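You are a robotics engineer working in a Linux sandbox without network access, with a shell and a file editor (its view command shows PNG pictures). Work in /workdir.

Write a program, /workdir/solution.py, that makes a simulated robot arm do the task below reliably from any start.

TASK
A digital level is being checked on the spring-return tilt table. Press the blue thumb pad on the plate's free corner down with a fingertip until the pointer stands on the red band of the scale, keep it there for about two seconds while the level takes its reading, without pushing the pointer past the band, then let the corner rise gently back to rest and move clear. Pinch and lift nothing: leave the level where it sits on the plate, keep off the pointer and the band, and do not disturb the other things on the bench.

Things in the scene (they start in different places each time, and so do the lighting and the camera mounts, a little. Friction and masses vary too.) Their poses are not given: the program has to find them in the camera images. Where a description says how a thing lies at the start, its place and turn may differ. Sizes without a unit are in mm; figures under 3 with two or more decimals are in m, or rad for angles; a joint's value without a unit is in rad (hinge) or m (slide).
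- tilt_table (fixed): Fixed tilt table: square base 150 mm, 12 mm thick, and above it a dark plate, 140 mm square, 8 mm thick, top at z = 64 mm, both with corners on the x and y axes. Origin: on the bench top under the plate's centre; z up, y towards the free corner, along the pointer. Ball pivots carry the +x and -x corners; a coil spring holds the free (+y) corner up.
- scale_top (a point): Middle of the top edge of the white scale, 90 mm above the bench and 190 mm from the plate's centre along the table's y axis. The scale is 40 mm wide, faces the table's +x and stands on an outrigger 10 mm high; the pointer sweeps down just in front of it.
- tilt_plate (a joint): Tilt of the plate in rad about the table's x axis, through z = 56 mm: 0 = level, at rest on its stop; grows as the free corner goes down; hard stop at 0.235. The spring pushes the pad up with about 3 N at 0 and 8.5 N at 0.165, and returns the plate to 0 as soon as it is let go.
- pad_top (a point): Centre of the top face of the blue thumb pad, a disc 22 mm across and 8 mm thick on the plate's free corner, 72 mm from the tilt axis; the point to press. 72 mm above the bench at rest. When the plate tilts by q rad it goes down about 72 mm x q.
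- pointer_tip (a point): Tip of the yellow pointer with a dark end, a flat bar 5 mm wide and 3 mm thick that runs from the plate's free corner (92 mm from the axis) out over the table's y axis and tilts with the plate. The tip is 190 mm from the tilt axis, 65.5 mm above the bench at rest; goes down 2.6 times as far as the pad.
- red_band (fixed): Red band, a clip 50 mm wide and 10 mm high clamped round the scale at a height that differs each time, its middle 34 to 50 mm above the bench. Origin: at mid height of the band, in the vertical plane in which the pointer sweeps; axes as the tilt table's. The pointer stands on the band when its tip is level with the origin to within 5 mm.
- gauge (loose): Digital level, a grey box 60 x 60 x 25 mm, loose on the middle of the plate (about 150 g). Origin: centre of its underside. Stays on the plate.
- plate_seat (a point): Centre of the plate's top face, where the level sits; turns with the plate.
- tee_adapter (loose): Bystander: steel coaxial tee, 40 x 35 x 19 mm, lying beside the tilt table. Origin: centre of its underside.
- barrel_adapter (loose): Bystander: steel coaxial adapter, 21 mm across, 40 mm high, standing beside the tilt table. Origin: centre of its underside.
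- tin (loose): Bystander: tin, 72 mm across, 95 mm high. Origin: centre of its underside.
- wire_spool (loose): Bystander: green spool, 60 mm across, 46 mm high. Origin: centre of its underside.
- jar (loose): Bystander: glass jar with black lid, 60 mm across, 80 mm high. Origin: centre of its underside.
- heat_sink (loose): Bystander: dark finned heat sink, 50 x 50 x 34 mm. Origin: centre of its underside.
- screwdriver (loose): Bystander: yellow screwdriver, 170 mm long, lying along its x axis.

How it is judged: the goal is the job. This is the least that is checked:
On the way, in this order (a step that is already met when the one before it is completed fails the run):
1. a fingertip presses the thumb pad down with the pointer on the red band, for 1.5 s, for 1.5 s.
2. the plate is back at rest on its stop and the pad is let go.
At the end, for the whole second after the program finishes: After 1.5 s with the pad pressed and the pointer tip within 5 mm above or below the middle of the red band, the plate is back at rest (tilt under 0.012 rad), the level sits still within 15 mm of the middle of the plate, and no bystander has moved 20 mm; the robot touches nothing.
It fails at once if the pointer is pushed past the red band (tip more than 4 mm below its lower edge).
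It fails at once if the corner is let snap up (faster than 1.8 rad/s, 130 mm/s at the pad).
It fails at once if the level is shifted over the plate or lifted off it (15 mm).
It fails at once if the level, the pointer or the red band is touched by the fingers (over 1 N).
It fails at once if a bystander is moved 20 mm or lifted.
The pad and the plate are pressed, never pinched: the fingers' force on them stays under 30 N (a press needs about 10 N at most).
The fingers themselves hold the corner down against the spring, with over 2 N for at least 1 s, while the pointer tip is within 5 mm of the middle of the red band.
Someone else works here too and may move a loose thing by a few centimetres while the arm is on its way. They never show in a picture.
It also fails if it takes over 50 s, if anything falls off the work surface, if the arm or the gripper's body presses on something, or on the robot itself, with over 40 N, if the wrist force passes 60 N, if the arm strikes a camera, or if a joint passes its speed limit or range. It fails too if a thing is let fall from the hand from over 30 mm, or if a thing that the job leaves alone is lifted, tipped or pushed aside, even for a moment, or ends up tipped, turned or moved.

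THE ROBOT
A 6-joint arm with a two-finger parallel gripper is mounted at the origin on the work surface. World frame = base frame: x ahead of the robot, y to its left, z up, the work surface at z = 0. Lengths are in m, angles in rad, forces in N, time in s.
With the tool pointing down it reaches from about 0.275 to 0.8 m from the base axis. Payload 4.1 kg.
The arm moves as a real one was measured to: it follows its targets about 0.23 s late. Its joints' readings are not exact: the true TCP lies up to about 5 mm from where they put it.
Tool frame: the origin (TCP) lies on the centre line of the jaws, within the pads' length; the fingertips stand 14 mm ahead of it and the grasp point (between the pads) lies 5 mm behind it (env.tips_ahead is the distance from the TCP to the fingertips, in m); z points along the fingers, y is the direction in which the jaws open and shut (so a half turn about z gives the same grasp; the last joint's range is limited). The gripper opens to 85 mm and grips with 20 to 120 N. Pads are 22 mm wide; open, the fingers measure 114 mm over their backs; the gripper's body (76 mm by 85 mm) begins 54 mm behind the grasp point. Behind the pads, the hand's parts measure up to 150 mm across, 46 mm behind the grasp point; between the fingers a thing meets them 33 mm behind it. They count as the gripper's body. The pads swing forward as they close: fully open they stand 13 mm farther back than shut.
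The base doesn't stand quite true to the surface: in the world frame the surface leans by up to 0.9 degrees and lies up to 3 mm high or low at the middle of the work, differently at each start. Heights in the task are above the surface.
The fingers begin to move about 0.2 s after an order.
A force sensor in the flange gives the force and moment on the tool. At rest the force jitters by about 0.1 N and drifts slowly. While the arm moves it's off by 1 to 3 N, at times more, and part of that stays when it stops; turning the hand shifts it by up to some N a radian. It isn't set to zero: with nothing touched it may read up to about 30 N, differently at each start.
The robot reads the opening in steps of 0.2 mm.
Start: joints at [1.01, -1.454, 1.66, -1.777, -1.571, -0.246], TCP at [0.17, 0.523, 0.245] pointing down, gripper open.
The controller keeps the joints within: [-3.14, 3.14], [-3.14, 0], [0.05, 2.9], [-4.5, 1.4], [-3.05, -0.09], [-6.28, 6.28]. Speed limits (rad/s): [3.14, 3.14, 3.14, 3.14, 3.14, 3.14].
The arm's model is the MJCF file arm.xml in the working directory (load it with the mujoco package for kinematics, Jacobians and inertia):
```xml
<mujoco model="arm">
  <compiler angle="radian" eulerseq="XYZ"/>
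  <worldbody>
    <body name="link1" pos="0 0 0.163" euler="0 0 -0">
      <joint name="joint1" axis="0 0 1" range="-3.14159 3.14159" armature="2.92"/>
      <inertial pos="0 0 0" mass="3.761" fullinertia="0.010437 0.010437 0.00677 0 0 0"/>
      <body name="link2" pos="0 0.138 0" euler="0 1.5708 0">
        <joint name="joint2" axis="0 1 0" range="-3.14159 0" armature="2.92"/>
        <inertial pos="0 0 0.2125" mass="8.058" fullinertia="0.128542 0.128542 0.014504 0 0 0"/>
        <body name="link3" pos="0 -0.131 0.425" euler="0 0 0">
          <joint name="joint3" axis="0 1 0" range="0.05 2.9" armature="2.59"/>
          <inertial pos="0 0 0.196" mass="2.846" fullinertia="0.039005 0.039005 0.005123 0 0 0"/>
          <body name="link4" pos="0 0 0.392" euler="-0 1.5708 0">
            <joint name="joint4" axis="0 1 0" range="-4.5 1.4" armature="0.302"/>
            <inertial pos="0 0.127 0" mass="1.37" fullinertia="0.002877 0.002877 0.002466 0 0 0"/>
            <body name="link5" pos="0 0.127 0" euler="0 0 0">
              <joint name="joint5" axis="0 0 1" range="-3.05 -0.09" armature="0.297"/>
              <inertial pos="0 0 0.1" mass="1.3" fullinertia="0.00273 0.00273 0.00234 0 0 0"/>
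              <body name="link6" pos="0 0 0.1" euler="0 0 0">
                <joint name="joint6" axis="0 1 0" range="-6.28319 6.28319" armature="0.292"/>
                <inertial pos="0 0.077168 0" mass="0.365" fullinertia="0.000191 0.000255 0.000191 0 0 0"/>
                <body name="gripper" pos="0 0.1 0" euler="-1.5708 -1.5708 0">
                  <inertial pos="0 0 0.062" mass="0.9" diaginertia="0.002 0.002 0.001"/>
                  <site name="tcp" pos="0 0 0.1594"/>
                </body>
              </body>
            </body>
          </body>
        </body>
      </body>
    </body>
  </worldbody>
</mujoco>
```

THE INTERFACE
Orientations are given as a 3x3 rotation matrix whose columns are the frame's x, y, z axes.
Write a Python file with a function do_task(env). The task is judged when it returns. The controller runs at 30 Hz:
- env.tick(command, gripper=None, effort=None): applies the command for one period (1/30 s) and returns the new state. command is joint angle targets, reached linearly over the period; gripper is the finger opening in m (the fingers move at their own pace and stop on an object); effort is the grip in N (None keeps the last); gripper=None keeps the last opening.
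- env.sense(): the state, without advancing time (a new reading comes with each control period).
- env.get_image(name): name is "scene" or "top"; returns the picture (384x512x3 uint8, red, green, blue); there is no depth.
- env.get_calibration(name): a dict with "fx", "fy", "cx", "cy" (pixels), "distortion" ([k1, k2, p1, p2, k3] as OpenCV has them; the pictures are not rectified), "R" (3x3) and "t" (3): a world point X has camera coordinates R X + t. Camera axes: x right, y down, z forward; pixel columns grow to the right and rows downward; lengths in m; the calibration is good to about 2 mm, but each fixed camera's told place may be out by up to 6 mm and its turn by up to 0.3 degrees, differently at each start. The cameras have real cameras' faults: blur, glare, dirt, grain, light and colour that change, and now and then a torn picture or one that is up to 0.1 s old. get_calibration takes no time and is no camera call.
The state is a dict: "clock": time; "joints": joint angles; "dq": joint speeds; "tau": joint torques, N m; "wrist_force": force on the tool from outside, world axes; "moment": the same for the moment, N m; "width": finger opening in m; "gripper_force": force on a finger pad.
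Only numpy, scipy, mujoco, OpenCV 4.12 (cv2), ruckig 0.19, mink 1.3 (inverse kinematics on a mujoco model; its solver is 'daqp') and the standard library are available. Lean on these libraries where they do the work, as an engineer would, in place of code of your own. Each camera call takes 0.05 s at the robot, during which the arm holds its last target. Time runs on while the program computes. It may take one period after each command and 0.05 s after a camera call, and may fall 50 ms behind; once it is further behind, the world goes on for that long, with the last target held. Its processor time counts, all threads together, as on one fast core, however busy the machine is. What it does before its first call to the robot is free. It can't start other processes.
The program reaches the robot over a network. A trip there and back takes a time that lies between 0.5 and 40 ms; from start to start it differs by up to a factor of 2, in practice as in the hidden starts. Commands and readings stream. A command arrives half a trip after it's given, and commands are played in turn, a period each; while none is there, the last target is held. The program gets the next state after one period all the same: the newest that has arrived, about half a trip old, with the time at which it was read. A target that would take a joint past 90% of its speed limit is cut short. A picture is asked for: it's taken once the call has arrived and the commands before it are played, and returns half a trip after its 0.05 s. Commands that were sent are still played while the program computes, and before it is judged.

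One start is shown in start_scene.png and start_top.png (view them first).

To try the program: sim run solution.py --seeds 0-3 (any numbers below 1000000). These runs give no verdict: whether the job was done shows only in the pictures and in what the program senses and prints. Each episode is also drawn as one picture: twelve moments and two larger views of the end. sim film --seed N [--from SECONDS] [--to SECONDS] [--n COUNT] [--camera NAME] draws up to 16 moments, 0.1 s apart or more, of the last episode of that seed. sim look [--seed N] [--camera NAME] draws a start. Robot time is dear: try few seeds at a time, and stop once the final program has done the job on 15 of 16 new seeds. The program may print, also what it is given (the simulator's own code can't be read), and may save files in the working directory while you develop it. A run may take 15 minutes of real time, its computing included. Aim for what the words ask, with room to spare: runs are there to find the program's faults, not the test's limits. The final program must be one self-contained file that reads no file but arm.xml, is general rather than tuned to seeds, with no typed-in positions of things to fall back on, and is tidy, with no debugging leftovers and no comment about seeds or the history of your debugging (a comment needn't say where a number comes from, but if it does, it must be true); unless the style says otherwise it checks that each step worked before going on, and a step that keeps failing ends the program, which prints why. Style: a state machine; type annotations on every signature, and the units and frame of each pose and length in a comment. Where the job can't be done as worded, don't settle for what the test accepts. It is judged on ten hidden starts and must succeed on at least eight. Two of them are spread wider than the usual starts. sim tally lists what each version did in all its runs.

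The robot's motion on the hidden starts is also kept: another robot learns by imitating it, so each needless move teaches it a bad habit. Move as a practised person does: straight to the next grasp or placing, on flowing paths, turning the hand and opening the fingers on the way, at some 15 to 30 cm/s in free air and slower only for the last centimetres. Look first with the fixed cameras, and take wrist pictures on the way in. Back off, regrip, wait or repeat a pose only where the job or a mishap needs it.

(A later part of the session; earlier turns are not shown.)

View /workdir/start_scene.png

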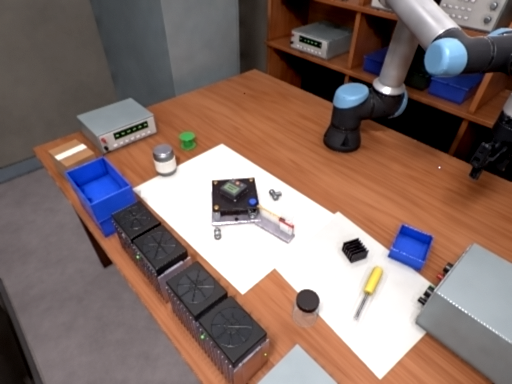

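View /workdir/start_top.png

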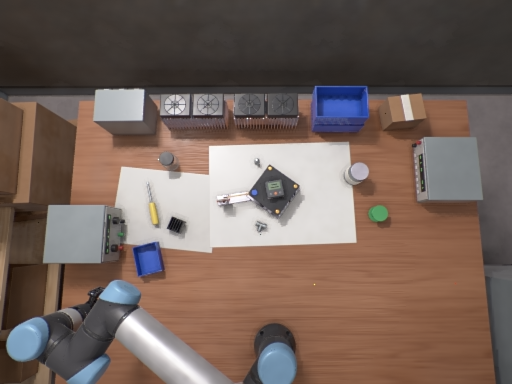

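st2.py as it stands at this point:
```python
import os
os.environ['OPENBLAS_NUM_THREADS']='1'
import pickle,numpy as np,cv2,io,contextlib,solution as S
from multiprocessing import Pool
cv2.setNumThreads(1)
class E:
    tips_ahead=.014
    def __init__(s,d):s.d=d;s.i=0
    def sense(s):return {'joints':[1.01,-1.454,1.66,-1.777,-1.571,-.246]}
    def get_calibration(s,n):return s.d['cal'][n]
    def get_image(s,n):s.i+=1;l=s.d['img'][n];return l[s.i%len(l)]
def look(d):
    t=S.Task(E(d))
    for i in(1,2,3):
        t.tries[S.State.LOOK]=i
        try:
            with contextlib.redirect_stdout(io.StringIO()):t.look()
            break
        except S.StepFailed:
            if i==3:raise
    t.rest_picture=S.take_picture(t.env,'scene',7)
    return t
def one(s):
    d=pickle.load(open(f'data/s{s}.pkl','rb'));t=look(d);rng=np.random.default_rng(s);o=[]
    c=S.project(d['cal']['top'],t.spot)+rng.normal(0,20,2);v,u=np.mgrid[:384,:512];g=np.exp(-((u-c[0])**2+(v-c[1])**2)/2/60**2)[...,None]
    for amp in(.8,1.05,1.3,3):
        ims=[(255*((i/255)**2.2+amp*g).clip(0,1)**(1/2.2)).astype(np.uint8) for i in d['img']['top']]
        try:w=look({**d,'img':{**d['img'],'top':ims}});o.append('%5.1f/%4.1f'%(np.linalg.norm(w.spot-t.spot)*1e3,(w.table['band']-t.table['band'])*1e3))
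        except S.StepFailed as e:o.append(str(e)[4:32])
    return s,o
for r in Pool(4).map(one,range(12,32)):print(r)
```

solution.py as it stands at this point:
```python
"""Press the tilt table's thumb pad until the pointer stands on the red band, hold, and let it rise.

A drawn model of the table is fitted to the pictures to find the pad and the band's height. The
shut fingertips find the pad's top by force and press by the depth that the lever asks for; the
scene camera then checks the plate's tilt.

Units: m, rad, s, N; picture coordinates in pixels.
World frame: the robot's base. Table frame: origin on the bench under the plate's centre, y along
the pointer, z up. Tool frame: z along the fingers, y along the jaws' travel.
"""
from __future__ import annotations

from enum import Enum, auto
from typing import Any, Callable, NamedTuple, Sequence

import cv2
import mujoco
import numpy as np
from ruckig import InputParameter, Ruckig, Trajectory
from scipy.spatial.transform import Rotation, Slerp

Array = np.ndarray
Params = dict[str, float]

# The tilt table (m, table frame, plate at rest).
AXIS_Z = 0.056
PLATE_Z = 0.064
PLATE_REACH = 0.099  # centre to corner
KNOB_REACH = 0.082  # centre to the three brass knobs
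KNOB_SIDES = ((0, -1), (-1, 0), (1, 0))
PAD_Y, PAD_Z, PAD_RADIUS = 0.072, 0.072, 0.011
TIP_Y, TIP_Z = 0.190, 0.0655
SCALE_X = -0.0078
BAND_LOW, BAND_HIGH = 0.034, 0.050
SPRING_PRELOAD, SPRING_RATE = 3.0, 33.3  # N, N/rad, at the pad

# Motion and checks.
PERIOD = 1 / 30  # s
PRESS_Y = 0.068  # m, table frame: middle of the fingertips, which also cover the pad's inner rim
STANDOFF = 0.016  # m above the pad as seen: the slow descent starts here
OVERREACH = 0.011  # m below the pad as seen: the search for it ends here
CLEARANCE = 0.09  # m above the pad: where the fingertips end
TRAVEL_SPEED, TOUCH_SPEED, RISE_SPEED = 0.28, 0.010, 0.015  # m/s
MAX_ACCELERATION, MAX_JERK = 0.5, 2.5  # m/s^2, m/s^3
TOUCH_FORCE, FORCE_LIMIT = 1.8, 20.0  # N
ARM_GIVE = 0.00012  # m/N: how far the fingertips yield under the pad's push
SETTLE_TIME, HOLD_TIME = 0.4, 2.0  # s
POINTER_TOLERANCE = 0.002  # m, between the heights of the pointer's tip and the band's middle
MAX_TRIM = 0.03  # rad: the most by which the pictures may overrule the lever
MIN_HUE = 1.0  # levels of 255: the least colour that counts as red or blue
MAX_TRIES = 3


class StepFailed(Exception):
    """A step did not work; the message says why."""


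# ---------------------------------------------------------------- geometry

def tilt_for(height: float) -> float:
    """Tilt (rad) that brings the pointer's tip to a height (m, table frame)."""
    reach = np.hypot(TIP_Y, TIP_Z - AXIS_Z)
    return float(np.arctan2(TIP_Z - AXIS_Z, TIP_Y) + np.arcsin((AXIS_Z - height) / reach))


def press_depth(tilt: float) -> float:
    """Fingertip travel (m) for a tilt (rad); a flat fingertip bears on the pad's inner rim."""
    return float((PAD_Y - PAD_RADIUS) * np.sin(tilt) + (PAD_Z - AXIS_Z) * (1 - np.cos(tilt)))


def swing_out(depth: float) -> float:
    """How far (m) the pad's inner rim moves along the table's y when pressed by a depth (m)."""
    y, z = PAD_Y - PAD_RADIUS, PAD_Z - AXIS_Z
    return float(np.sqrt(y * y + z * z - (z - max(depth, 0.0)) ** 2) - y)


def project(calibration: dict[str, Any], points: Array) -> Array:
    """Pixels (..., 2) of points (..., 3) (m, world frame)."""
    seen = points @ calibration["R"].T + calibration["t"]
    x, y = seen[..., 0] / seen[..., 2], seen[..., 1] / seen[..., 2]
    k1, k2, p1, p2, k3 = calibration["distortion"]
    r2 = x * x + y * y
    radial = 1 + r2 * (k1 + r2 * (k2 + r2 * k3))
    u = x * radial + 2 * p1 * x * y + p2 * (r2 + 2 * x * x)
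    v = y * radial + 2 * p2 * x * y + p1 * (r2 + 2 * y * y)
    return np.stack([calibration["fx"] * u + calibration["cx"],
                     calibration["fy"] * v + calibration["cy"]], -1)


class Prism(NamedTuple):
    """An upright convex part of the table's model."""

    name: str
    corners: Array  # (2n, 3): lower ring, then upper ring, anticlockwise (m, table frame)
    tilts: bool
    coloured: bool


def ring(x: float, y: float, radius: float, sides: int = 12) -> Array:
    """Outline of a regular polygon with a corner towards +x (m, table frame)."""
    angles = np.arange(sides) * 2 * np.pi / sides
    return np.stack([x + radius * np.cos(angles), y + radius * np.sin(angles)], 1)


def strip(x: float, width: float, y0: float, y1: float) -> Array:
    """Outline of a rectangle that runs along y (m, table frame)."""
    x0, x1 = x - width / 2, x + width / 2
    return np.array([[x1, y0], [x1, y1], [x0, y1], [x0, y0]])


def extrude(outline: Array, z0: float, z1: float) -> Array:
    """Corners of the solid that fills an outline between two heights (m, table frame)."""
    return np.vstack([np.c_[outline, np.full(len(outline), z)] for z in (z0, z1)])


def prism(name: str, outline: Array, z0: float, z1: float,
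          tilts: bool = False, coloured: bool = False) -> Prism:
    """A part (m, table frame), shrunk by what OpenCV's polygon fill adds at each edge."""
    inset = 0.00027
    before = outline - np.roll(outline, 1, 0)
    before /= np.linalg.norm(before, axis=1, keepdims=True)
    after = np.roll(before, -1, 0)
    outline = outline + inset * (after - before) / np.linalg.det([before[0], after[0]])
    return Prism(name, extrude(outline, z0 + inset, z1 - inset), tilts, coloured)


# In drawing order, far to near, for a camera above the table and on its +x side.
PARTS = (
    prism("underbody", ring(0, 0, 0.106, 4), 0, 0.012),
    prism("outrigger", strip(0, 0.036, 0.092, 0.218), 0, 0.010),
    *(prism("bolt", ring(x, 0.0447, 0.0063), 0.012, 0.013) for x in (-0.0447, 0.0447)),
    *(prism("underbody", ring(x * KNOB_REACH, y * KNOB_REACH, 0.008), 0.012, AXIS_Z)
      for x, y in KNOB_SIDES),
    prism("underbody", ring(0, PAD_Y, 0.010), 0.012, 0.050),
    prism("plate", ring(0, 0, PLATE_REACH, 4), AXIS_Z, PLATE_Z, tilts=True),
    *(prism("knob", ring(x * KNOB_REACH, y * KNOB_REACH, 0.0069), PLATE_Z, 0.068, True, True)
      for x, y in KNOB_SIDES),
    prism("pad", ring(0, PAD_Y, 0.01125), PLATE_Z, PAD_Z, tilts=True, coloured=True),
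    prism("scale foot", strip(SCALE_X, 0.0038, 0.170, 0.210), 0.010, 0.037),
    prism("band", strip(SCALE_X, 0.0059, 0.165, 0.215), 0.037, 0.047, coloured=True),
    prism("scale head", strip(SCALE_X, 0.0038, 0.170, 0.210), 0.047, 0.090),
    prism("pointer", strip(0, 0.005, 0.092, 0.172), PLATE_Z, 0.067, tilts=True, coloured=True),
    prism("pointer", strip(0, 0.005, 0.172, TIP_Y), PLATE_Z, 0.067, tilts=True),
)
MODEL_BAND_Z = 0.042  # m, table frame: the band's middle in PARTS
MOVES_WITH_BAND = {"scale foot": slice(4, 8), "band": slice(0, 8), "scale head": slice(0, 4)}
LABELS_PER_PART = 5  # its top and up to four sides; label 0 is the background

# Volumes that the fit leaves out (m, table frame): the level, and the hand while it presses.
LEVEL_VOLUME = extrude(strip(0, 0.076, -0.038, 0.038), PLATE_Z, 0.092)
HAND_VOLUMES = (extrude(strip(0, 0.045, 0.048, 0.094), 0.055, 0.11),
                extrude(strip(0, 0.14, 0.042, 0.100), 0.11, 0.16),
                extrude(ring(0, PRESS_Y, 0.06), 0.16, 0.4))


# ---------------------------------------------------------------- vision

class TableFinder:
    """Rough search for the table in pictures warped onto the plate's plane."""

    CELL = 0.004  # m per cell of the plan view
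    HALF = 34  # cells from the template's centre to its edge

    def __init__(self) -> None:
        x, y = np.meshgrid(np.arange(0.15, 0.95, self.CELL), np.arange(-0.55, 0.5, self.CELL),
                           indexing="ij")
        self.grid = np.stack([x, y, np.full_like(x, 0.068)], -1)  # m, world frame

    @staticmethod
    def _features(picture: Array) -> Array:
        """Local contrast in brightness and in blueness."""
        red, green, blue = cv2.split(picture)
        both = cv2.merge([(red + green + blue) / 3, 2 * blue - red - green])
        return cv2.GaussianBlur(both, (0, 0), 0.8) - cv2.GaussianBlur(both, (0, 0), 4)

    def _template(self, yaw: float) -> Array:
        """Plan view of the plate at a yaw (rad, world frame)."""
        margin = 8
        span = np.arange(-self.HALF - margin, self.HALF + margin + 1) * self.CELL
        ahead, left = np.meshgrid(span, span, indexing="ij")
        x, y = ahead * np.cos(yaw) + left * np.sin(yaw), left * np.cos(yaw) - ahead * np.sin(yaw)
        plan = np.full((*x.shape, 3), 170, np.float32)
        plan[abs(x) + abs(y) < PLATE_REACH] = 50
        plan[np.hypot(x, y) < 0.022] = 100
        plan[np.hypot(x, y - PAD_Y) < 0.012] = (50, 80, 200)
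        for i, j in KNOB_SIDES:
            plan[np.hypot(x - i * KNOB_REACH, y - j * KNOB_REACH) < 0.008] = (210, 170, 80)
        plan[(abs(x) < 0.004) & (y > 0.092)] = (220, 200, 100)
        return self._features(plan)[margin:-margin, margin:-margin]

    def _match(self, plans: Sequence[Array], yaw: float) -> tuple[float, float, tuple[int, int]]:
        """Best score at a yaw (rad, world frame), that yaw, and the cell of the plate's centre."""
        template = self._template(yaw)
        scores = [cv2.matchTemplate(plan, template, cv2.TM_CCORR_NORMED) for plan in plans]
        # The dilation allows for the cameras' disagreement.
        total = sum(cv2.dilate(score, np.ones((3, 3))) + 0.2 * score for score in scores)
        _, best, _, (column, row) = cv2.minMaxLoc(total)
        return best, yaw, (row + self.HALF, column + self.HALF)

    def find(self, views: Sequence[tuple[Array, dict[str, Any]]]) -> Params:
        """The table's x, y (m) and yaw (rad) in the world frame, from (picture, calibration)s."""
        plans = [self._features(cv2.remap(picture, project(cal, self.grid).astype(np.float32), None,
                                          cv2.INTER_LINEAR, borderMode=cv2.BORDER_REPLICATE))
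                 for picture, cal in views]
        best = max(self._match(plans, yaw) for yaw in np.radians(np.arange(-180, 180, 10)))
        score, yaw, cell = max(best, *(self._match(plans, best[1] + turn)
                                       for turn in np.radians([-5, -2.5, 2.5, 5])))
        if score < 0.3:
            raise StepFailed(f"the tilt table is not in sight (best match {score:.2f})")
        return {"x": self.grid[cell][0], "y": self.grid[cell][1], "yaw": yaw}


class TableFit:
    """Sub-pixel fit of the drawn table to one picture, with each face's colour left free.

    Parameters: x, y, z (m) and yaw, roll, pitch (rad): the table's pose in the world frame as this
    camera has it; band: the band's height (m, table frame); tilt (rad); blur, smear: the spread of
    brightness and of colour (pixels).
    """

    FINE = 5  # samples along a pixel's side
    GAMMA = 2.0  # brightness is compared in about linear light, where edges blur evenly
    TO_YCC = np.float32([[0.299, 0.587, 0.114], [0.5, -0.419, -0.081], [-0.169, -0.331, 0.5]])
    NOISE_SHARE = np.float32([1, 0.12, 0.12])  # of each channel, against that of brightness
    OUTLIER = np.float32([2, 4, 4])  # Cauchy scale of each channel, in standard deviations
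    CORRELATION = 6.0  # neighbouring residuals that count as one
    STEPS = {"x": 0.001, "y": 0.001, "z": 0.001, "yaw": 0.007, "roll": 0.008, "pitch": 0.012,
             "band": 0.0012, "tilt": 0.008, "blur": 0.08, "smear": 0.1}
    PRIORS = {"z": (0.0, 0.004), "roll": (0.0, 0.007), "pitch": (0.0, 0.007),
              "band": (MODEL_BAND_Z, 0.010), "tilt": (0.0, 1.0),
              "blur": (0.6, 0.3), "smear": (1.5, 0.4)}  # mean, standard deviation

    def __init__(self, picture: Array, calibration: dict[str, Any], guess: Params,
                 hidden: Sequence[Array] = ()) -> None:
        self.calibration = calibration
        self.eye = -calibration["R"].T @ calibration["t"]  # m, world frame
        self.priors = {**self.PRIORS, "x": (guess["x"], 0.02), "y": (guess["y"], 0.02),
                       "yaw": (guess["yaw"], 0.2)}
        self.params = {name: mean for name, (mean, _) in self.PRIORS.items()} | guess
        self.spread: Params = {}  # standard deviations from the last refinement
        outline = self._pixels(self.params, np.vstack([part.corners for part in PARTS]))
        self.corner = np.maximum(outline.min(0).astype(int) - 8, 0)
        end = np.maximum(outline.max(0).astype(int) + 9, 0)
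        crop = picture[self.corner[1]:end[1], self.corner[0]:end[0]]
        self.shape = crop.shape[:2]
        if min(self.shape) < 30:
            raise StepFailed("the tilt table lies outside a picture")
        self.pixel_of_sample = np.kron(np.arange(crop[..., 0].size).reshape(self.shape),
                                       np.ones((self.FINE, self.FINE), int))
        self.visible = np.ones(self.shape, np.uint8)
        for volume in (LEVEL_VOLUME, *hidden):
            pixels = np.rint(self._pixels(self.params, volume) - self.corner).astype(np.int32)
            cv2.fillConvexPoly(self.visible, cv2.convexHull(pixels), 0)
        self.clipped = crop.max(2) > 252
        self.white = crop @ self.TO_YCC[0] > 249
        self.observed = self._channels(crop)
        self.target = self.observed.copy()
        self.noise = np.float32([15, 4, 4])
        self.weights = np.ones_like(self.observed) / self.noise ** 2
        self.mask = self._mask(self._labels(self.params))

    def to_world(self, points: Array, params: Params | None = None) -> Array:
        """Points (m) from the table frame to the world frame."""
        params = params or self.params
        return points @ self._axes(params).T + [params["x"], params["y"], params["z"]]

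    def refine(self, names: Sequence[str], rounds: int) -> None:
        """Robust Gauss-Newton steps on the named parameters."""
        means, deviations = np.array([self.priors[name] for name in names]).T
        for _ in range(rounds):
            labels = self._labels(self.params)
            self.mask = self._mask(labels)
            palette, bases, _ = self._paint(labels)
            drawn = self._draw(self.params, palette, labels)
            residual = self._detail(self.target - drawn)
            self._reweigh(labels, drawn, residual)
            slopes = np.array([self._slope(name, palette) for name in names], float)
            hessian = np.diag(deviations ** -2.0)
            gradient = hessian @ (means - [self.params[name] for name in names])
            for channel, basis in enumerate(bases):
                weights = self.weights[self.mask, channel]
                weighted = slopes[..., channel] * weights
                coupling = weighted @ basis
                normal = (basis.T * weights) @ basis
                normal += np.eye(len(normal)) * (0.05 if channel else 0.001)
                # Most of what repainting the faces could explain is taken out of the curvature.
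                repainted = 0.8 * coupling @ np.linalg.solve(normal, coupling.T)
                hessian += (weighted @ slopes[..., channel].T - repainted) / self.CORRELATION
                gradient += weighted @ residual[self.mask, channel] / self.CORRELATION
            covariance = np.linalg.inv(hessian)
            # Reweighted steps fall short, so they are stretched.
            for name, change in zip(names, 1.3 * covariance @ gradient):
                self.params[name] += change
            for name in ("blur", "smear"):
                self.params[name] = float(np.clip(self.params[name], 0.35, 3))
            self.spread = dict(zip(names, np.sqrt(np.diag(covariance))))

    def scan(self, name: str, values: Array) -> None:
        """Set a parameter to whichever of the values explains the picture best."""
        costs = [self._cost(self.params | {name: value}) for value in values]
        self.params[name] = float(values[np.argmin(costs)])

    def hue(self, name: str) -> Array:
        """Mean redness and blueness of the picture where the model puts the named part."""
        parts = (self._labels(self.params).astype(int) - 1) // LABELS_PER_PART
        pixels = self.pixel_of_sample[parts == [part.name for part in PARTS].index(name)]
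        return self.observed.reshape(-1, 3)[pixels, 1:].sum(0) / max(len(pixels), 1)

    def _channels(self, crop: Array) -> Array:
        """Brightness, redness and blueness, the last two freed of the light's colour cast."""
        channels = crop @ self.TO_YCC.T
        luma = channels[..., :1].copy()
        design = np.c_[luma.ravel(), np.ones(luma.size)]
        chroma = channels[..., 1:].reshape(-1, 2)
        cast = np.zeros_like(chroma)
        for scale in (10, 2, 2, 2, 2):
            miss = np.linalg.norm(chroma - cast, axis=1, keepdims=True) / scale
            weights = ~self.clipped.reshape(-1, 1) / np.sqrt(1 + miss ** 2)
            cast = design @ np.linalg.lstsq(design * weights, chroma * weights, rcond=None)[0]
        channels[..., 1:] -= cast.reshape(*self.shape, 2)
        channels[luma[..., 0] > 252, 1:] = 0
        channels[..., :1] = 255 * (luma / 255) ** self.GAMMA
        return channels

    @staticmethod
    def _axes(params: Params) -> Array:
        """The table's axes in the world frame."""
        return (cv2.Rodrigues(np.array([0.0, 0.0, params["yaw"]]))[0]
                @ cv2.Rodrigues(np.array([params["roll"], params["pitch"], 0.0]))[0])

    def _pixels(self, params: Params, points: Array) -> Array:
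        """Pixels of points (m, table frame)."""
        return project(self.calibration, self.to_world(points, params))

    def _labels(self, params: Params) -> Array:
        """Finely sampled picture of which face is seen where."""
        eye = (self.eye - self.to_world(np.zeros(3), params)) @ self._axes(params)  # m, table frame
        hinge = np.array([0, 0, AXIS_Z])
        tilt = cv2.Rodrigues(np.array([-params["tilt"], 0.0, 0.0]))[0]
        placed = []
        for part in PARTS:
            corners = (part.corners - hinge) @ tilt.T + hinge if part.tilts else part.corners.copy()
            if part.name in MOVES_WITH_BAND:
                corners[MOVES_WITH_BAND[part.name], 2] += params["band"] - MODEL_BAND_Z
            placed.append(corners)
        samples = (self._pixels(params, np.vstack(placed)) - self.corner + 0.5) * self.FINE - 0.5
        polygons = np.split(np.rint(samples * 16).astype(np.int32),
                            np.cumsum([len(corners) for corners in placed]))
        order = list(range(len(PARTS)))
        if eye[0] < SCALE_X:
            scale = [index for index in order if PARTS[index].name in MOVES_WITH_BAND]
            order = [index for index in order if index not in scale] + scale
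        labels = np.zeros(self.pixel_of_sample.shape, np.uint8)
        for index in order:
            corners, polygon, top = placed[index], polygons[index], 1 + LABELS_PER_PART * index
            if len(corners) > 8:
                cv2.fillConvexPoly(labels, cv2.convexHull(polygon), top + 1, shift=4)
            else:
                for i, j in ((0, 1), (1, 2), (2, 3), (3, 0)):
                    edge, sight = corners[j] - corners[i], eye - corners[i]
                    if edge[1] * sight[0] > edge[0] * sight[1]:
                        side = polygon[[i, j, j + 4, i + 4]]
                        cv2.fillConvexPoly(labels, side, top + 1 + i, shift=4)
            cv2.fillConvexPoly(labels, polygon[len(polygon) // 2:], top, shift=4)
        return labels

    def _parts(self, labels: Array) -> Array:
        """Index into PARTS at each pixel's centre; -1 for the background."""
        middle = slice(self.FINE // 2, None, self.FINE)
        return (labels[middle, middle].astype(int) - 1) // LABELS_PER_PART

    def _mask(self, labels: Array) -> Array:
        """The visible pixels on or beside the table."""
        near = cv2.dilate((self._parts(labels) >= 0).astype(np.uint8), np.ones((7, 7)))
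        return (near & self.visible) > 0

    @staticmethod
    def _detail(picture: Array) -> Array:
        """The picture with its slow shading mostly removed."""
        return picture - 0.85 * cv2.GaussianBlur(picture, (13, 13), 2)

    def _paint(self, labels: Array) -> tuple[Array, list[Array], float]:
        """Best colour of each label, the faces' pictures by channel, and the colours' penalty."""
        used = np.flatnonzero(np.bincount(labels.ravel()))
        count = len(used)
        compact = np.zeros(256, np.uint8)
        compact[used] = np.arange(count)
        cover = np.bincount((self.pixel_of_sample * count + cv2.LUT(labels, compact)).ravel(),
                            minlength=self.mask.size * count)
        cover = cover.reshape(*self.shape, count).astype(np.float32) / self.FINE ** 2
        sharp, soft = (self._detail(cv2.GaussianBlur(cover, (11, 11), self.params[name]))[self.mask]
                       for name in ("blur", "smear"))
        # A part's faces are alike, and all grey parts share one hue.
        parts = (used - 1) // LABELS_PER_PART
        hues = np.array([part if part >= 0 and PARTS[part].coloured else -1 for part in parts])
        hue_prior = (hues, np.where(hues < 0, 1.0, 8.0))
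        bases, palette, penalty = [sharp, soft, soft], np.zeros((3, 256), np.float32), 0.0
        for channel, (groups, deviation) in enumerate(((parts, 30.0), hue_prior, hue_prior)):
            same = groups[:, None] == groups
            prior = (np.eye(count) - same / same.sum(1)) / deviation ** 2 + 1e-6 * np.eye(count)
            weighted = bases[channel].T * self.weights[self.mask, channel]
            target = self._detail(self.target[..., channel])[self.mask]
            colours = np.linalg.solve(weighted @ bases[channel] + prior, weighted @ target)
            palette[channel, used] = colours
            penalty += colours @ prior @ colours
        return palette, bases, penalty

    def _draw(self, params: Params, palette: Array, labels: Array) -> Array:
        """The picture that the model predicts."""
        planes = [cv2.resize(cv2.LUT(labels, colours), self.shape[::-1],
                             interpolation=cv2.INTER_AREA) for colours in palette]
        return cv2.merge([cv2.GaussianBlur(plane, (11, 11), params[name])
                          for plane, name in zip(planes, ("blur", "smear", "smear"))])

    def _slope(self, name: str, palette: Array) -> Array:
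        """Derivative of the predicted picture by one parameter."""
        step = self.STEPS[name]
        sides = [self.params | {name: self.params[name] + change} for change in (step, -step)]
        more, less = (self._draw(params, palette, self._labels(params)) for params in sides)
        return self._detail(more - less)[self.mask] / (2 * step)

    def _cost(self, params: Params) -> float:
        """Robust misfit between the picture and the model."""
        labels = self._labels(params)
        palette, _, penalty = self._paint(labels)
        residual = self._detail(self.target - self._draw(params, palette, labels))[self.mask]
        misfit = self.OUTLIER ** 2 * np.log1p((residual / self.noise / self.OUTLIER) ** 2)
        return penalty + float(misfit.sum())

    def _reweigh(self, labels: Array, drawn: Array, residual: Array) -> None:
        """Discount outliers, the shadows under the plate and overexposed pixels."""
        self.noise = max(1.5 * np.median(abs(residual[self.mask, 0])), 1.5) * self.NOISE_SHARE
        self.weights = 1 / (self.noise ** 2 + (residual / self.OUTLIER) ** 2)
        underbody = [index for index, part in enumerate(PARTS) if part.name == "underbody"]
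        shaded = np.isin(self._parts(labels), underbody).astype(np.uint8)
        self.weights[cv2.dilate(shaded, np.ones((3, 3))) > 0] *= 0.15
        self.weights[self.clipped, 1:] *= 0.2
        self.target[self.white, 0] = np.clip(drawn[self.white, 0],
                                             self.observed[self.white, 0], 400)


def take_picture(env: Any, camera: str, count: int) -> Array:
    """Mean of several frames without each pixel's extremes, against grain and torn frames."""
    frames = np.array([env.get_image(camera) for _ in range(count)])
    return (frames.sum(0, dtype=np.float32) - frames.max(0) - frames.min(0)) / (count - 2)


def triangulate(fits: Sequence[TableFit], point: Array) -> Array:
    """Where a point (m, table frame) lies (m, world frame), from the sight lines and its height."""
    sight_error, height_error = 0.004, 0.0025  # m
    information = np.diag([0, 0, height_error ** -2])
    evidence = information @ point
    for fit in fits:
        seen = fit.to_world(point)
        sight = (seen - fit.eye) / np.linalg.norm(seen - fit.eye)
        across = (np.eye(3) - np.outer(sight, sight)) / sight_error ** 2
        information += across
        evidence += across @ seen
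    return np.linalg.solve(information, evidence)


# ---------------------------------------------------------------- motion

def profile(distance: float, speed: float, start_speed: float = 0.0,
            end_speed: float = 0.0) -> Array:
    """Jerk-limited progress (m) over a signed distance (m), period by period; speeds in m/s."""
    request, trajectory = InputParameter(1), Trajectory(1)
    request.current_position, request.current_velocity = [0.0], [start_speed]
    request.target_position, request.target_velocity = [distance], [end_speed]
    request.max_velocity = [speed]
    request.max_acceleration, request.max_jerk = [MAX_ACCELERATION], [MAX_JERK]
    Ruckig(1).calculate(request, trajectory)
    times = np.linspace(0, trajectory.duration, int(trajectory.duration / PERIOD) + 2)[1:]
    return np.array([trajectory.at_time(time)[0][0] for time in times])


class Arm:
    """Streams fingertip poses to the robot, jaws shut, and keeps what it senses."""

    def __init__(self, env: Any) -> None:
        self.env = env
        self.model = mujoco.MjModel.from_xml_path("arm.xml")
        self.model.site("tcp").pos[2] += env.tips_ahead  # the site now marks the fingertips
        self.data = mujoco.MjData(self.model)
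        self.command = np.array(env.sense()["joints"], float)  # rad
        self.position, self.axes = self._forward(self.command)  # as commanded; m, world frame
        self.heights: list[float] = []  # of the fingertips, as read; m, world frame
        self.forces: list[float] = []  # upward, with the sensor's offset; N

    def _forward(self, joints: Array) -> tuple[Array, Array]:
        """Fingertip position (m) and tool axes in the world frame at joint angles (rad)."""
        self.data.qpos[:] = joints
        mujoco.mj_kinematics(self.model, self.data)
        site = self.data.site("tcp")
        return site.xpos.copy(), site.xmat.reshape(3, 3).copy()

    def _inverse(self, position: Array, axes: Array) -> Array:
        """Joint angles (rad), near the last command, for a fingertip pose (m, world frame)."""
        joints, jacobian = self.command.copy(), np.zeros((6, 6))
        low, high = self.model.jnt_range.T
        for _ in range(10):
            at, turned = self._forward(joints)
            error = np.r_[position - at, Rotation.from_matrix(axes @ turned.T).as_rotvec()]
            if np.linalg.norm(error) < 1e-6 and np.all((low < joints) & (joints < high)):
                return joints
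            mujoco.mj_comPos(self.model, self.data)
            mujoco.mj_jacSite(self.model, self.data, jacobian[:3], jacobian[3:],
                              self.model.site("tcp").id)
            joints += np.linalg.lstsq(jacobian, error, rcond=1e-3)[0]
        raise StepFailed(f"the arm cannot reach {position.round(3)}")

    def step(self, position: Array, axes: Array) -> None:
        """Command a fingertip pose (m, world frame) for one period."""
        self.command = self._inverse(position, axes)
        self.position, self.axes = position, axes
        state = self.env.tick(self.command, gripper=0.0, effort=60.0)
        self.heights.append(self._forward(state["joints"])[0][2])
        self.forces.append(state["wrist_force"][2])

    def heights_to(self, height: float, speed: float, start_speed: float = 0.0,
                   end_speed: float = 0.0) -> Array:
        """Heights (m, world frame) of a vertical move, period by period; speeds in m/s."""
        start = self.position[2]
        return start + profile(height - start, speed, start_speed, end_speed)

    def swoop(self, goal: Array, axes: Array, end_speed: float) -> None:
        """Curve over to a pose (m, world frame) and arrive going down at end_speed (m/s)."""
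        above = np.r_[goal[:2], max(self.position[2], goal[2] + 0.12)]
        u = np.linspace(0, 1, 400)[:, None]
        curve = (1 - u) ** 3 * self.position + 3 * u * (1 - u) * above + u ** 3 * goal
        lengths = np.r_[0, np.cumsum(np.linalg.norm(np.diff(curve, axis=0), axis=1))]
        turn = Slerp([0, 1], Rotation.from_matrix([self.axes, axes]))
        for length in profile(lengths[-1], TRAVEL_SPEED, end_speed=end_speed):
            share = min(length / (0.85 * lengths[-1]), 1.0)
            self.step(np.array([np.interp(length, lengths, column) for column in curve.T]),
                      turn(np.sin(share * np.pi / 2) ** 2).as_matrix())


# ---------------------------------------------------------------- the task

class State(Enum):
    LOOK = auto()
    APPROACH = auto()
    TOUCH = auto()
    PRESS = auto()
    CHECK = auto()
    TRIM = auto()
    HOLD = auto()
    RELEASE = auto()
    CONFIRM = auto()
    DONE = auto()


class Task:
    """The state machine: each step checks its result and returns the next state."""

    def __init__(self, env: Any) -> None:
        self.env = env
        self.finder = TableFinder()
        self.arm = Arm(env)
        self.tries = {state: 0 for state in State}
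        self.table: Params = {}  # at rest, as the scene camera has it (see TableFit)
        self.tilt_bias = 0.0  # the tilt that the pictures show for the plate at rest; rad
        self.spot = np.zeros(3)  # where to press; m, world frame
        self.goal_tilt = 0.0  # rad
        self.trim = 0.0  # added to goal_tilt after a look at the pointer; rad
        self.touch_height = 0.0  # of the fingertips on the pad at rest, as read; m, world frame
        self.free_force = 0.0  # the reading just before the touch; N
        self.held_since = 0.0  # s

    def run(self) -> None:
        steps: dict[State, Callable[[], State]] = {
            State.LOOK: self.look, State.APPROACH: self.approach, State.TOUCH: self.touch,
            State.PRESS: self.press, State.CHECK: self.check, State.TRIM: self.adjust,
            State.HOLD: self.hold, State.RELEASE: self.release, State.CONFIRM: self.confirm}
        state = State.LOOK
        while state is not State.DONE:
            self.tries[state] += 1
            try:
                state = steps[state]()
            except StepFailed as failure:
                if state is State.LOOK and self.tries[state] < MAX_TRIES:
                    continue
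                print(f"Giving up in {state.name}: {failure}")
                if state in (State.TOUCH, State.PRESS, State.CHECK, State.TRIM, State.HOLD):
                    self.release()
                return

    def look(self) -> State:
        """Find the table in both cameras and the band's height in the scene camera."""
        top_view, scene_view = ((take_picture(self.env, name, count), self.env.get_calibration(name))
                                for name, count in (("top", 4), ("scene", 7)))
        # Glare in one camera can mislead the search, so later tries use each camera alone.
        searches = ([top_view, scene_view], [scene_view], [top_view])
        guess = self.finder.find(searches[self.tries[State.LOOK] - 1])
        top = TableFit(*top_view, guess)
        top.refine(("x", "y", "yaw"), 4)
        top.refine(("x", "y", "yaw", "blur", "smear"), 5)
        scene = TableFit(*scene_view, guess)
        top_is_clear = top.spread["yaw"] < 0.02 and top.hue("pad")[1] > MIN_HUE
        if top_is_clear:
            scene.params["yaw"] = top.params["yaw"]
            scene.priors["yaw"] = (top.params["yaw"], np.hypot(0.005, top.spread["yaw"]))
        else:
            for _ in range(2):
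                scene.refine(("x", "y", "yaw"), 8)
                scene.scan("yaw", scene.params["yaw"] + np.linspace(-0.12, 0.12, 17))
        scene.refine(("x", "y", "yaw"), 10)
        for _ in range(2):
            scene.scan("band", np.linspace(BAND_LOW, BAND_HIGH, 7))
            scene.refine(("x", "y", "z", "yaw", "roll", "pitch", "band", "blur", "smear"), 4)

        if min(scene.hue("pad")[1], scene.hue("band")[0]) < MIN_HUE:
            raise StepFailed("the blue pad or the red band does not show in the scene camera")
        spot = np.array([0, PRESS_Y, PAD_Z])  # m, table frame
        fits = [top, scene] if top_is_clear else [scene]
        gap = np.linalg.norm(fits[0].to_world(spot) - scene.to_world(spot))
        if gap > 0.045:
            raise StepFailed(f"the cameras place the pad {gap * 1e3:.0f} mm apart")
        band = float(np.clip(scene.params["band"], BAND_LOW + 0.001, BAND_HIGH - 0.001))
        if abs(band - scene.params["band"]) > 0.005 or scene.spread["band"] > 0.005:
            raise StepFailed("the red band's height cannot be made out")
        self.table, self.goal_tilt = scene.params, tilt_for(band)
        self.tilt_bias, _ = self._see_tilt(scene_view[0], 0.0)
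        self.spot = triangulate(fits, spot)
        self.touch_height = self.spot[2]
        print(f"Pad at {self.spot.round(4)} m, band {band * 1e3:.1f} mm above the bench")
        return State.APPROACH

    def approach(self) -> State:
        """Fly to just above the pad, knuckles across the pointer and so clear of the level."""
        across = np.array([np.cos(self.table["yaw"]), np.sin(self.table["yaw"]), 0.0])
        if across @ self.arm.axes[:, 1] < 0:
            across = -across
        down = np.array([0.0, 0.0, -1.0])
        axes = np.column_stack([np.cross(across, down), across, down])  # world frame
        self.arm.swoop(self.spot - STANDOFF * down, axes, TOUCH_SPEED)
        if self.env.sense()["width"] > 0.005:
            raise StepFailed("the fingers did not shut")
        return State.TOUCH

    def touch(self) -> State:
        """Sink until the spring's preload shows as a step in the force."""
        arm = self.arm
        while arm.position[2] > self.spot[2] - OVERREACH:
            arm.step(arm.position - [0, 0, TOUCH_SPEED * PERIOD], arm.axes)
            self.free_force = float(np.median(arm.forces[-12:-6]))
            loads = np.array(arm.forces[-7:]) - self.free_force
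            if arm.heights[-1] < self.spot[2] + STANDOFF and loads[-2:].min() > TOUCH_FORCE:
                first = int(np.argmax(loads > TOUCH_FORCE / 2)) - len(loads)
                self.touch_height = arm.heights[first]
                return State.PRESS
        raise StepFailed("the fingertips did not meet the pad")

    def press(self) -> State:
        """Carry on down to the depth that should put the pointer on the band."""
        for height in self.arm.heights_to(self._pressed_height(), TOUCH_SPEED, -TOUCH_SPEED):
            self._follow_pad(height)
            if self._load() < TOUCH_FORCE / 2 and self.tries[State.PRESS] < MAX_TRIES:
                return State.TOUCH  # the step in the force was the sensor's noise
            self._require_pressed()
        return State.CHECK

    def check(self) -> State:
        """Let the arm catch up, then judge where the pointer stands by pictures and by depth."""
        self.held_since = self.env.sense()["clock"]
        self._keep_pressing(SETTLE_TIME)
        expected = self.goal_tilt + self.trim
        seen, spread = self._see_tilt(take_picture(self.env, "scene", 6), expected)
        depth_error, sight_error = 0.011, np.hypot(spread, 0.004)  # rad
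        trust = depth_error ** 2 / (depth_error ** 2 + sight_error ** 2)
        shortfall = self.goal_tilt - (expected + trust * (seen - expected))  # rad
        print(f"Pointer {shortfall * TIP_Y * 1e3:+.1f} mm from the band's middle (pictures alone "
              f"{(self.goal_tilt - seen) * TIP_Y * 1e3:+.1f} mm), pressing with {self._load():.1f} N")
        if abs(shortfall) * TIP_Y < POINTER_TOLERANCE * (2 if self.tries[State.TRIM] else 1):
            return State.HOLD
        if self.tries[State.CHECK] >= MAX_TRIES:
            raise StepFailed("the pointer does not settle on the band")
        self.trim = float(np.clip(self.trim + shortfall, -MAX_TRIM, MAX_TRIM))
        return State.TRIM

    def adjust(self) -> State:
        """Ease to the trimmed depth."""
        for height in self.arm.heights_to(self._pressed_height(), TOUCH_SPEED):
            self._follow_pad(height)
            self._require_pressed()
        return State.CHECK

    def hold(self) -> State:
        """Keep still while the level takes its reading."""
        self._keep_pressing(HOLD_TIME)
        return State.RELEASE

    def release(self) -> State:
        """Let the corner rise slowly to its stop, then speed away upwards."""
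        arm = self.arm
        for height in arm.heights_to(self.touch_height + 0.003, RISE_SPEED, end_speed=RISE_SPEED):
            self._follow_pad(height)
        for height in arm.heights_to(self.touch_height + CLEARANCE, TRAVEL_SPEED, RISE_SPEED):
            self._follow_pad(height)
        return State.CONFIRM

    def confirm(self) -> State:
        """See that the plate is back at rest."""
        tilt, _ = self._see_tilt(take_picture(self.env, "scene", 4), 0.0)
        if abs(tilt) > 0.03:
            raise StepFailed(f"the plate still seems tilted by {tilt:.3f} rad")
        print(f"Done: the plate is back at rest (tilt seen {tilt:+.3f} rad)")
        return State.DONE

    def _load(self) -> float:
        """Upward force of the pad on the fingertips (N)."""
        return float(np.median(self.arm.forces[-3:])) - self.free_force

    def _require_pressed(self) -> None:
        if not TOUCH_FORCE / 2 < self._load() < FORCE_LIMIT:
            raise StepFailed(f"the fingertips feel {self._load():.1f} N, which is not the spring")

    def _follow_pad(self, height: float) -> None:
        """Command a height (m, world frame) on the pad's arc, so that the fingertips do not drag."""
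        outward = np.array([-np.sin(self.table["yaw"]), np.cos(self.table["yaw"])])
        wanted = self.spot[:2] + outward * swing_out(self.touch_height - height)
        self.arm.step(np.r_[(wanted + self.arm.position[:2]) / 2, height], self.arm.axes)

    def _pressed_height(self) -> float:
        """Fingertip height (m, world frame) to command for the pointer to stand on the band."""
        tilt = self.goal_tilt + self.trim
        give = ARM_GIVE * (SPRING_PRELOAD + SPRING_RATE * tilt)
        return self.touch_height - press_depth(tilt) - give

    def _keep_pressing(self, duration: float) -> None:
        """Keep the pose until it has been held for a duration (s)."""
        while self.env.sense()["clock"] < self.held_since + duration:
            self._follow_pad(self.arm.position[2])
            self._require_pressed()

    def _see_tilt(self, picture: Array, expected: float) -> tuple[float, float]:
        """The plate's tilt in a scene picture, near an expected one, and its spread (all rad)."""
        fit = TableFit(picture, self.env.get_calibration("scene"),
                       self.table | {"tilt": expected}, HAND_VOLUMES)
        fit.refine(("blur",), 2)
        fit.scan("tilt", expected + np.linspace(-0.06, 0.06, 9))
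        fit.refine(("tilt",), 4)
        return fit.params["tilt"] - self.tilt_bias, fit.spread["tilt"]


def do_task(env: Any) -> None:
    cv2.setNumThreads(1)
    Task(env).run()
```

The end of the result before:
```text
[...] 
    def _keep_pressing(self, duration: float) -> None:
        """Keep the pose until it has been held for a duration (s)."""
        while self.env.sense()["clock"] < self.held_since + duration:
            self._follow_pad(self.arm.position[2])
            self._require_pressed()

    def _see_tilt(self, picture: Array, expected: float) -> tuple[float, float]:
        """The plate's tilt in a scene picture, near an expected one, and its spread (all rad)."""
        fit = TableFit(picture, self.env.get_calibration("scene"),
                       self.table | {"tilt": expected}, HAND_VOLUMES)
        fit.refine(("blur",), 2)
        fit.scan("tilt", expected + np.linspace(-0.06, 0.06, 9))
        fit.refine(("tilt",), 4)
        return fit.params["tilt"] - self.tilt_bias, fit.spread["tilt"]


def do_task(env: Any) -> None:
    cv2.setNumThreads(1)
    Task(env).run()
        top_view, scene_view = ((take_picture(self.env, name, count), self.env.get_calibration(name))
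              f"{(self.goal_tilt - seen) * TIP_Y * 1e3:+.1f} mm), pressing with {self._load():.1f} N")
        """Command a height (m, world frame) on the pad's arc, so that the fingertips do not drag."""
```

```bash
cd /workdir; python - <<'E'
t=open('solution.py').read()
def rep(a,b):
    global t
    assert a in t,a
    t=t.replace(a,b)
a=t.index("        top_view, scene_view = ((");b=t.index("        band = float(np.clip(")
t=t[:a]+'''        top_view = take_picture(self.env, "top", 4), self.env.get_calibration("top")
        scene_view = take_picture(self.env, "scene", 7), self.env.get_calibration("scene")
        fits = fit_table(self.finder, top_view, scene_view)
        scene = fits[-1]
        if min(scene.hue("pad")[1], scene.hue("band")[0]) < FAINT_HUE:
            raise StepFailed("the blue pad or the red band does not show in the scene camera")
        spot = np.array([0, PRESS_Y, PAD_Z])  # m, table frame
        gap = np.linalg.norm(fits[0].to_world(spot) - scene.to_world(spot))
        if gap > 0.045:
            raise StepFailed(f"the cameras place the pad {gap * 1e3:.0f} mm apart")
'''+t[b:]
rep('''def triangulate(''','''def fit_table(finder: TableFinder, top_view: View, scene_view: View) -> list[TableFit]:
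    """The table at rest in the top camera, unless glare blinds it, and in the scene camera."""
    planar = ("x", "y", "yaw")
    guess = finder.find([top_view, scene_view])
    top = TableFit(*top_view, guess)
    top.refine(planar, 4)
    top.refine((*planar, "blur", "smear"), 5)
    if top.spread["yaw"] < 0.02 and top.hue("pad")[1] > CLEAR_HUE:
        scene = TableFit(*scene_view, guess | {"yaw": top.params["yaw"]})
        scene.priors["yaw"] = (top.params["yaw"], np.hypot(0.005, top.spread["yaw"]))
        fits = [top, scene]
    else:
        scene = TableFit(*scene_view, finder.find([scene_view]))
        for _ in range(2):
            scene.refine(planar, 8)
            scene.scan("yaw", scene.params["yaw"] + np.linspace(-0.12, 0.12, 17))
        fits = [scene]
    scene.refine(planar, 10)
    for _ in range(2):
        scene.scan("band", np.linspace(BAND_LOW, BAND_HIGH, 7))
        scene.refine((*planar, "z", "roll", "pitch", "band", "blur", "smear"), 4)
    return fits


def triangulate(''')
rep("Params = dict[str, float]\n","Params = dict[str, float]\nView = tuple[Array, dict[str, Any]]  # a picture and its camera's calibration\n")
rep("views: Sequence[tuple[Array, dict[str, Any]]]","views: Sequence[View]");rep(", from (picture, calibration)s.",".")
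rep("MIN_HUE = 1.0  # levels of 255: the least colour that counts as red or blue","FAINT_HUE, CLEAR_HUE = 1.0, 6.0  # redness or blueness, in levels of 255")
rep('["band"]) > 0.005 or','["band"]) > 0.006 or')
rep(", pressing with {",", force {");rep("so that the fingertips do not drag","so that the fingers do not drag")
rep("self.adjust","self.trim_depth");rep("def adjust","def trim_depth")
open('solution.py','w').write(t)
E
python st2.py; python st.py | tail -24
```

```text
(12, ['  1.5/-0.4', '  1.5/-0.4', '  1.5/-0.4', '  1.5/-0.4'])
(13, ['  0.1/ 0.1', '  0.2/ 0.1', '  0.1/-0.1', '  4.3/-0.1'])
(14, ['  3.0/-0.0', '  3.0/-0.0', '  3.0/-0.0', '  3.0/-0.0'])
(15, ['  0.3/-0.1', '  3.2/ 0.1', '  3.2/ 0.1', '  3.2/ 0.1'])
(16, [' 11.1/-0.0', ' 11.1/-0.0', ' 11.1/-0.0', ' 11.1/-0.0'])
(17, ['  1.1/-0.2', '  7.0/-1.7', '  7.0/-1.7', '  7.0/-1.7'])
(18, ['  2.8/ 0.4', '  2.8/ 0.4', '  2.8/ 0.4', '  2.8/ 0.4'])
(19, ['  0.4/-0.1', '  4.7/-0.4', '  4.7/-0.4', '  4.7/-0.4'])
(20, ['  2.3/-1.1', '  2.3/-1.1', '  2.3/-1.1', '  2.3/-1.1'])
(21, ['  0.7/-0.1', '  9.2/ 0.2', '  9.2/ 0.2', '  9.2/ 0.2'])
(22, ['  0.3/-0.1', '  5.8/-0.2', '  5.8/-0.2', '  5.8/-0.2'])
(23, ['  4.6/-0.2', '  4.6/-0.2', '  4.6/-0.2', '  4.6/-0.2'])
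(24, ['  0.4/ 0.3', '  4.0/ 0.1', '  4.0/ 0.1', '  4.0/ 0.1'])
(25, ['  1.4/-0.6', 'blue pad or the red band doe', 'blue pad or the red band doe', '  1.4/-0.6'])
(26, ['  0.2/-0.1', '  0.1/-0.1', '  0.2/-0.1', ' 13.2/-0.1'])
(27, ['  0.1/-0.1', '  4.4/ 1.0', '  4.4/ 1.0', '  4.4/ 1.0'])
(28, ['  0.3/-0.2', '  2.1/ 0.2', '  2.1/ 0.2', '424.2/-6.5'])
(29, ['  0.2/-0.1', '  3.4/ 0.1', '  3.4/ 0.1', '  3.4/ 0.1'])
(30, ['  0.2/-0.0', '  4.7/ 0.1', '  4.7/ 0.1', '  4.7/ 0.1'])
(31, ['  7.7/ 0.1', '  7.7/ 0.1', '  7.7/ 0.1', '  7.7/ 0.1'])
203 FAIL the blue pad or the red band does not show in the scene camera
seed x y yaw band sd dfilm dmore rest dspot
[[ 101.   498.9 -148.3    5.3   45.9    0.9    3.9    0.1    0.     1. ]
 [ 219.   658.1   17.9   28.    38.3    0.5   -2.7   -2.1    0.     0.7]
 [  10.   630.4 -194.   -20.2   46.4    1.6    2.2    0.1    0.     1.8]
 [   0.   454.8  -20.8  -28.    43.9    1.4    2.1    0.3    0.2    0.3]
 [  16.   620.7    6.4   -8.8   46.1    1.8    1.9   -0.1   -0.2    0.8]
 [ 205.   615.1    5.4  -17.6   40.7    0.5    1.8    0.     0.     0.9]
 [  12.   551.5   65.1  -18.7   46.1    1.2   -1.7   -0.     0.1    0.9]
 [ 220.   654.3  -72.2   23.8   44.2    0.8    1.7    0.1    0.     1. ]
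 [ 207.   628.7   -2.6    4.2   48.     0.4    1.5    0.4    0.     1. ]
 [ 204.   610.8  -28.1  -15.9   36.6    0.8   -1.5    0.1    0.     0.9]
 [ 214.   615.5 -141.1   23.1   50.4    0.9    1.5   -0.1    0.     1.3]
 [ 206.   643.4  -61.6  -10.5   47.6    0.9    1.5   -0.1    0.     1.2]
 [ 217.   636.9  -64.3    9.1   47.7    0.7   -1.5   -0.2    0.     1.2]
 [   6.   625.2 -100.1   -7.    45.     0.9    1.4    0.1   -0.     1.3]
 [ 100.   552.4 -143.7  -26.4   46.4    1.4    1.2    0.6    0.     1.5]
 [ 103.   641.   -71.4   20.8   40.     0.5    1.    -0.8    0.     1.2]]
[112.9 568.9 -61.1  -3.2  43.5   0.9   0.3  -0.   -0.    0.9]
[94.8 63.2 73.5 16.4  4.6  0.4  1.1  0.3  0.1  0.4]
[   0.   429.3 -208.8  -28.    32.2    0.2   -2.7   -2.1   -0.3    0.1]
[231.  667.   65.1  28.4  50.8   2.    3.9   0.6   0.5   1.9]
[32.2 33.2 33.7 34.1 35.  35.8 36.6 37.2 37.5 37.7 38.3 39.1 39.1 39.4 39.6 39.7 40.  40.2 40.6 40.7 41.5 41.6 41.7 42.  42.  42.1 42.1 42.3 42.3 42.3 43.  43.4 43.6 43.9 43.9 44.1 44.2 44.4 44.5
 44.7 45.  45.3 45.9 46.1 46.1 46.2 46.3 46.4 46.4 46.4 46.7 47.4 47.6 47.7 47.7 47.7 47.9 48.  48.  48.2 48.2 48.3 48.4 48.5 48.8 50.1 50.1 50.2 50.4 50.7 50.8]
```

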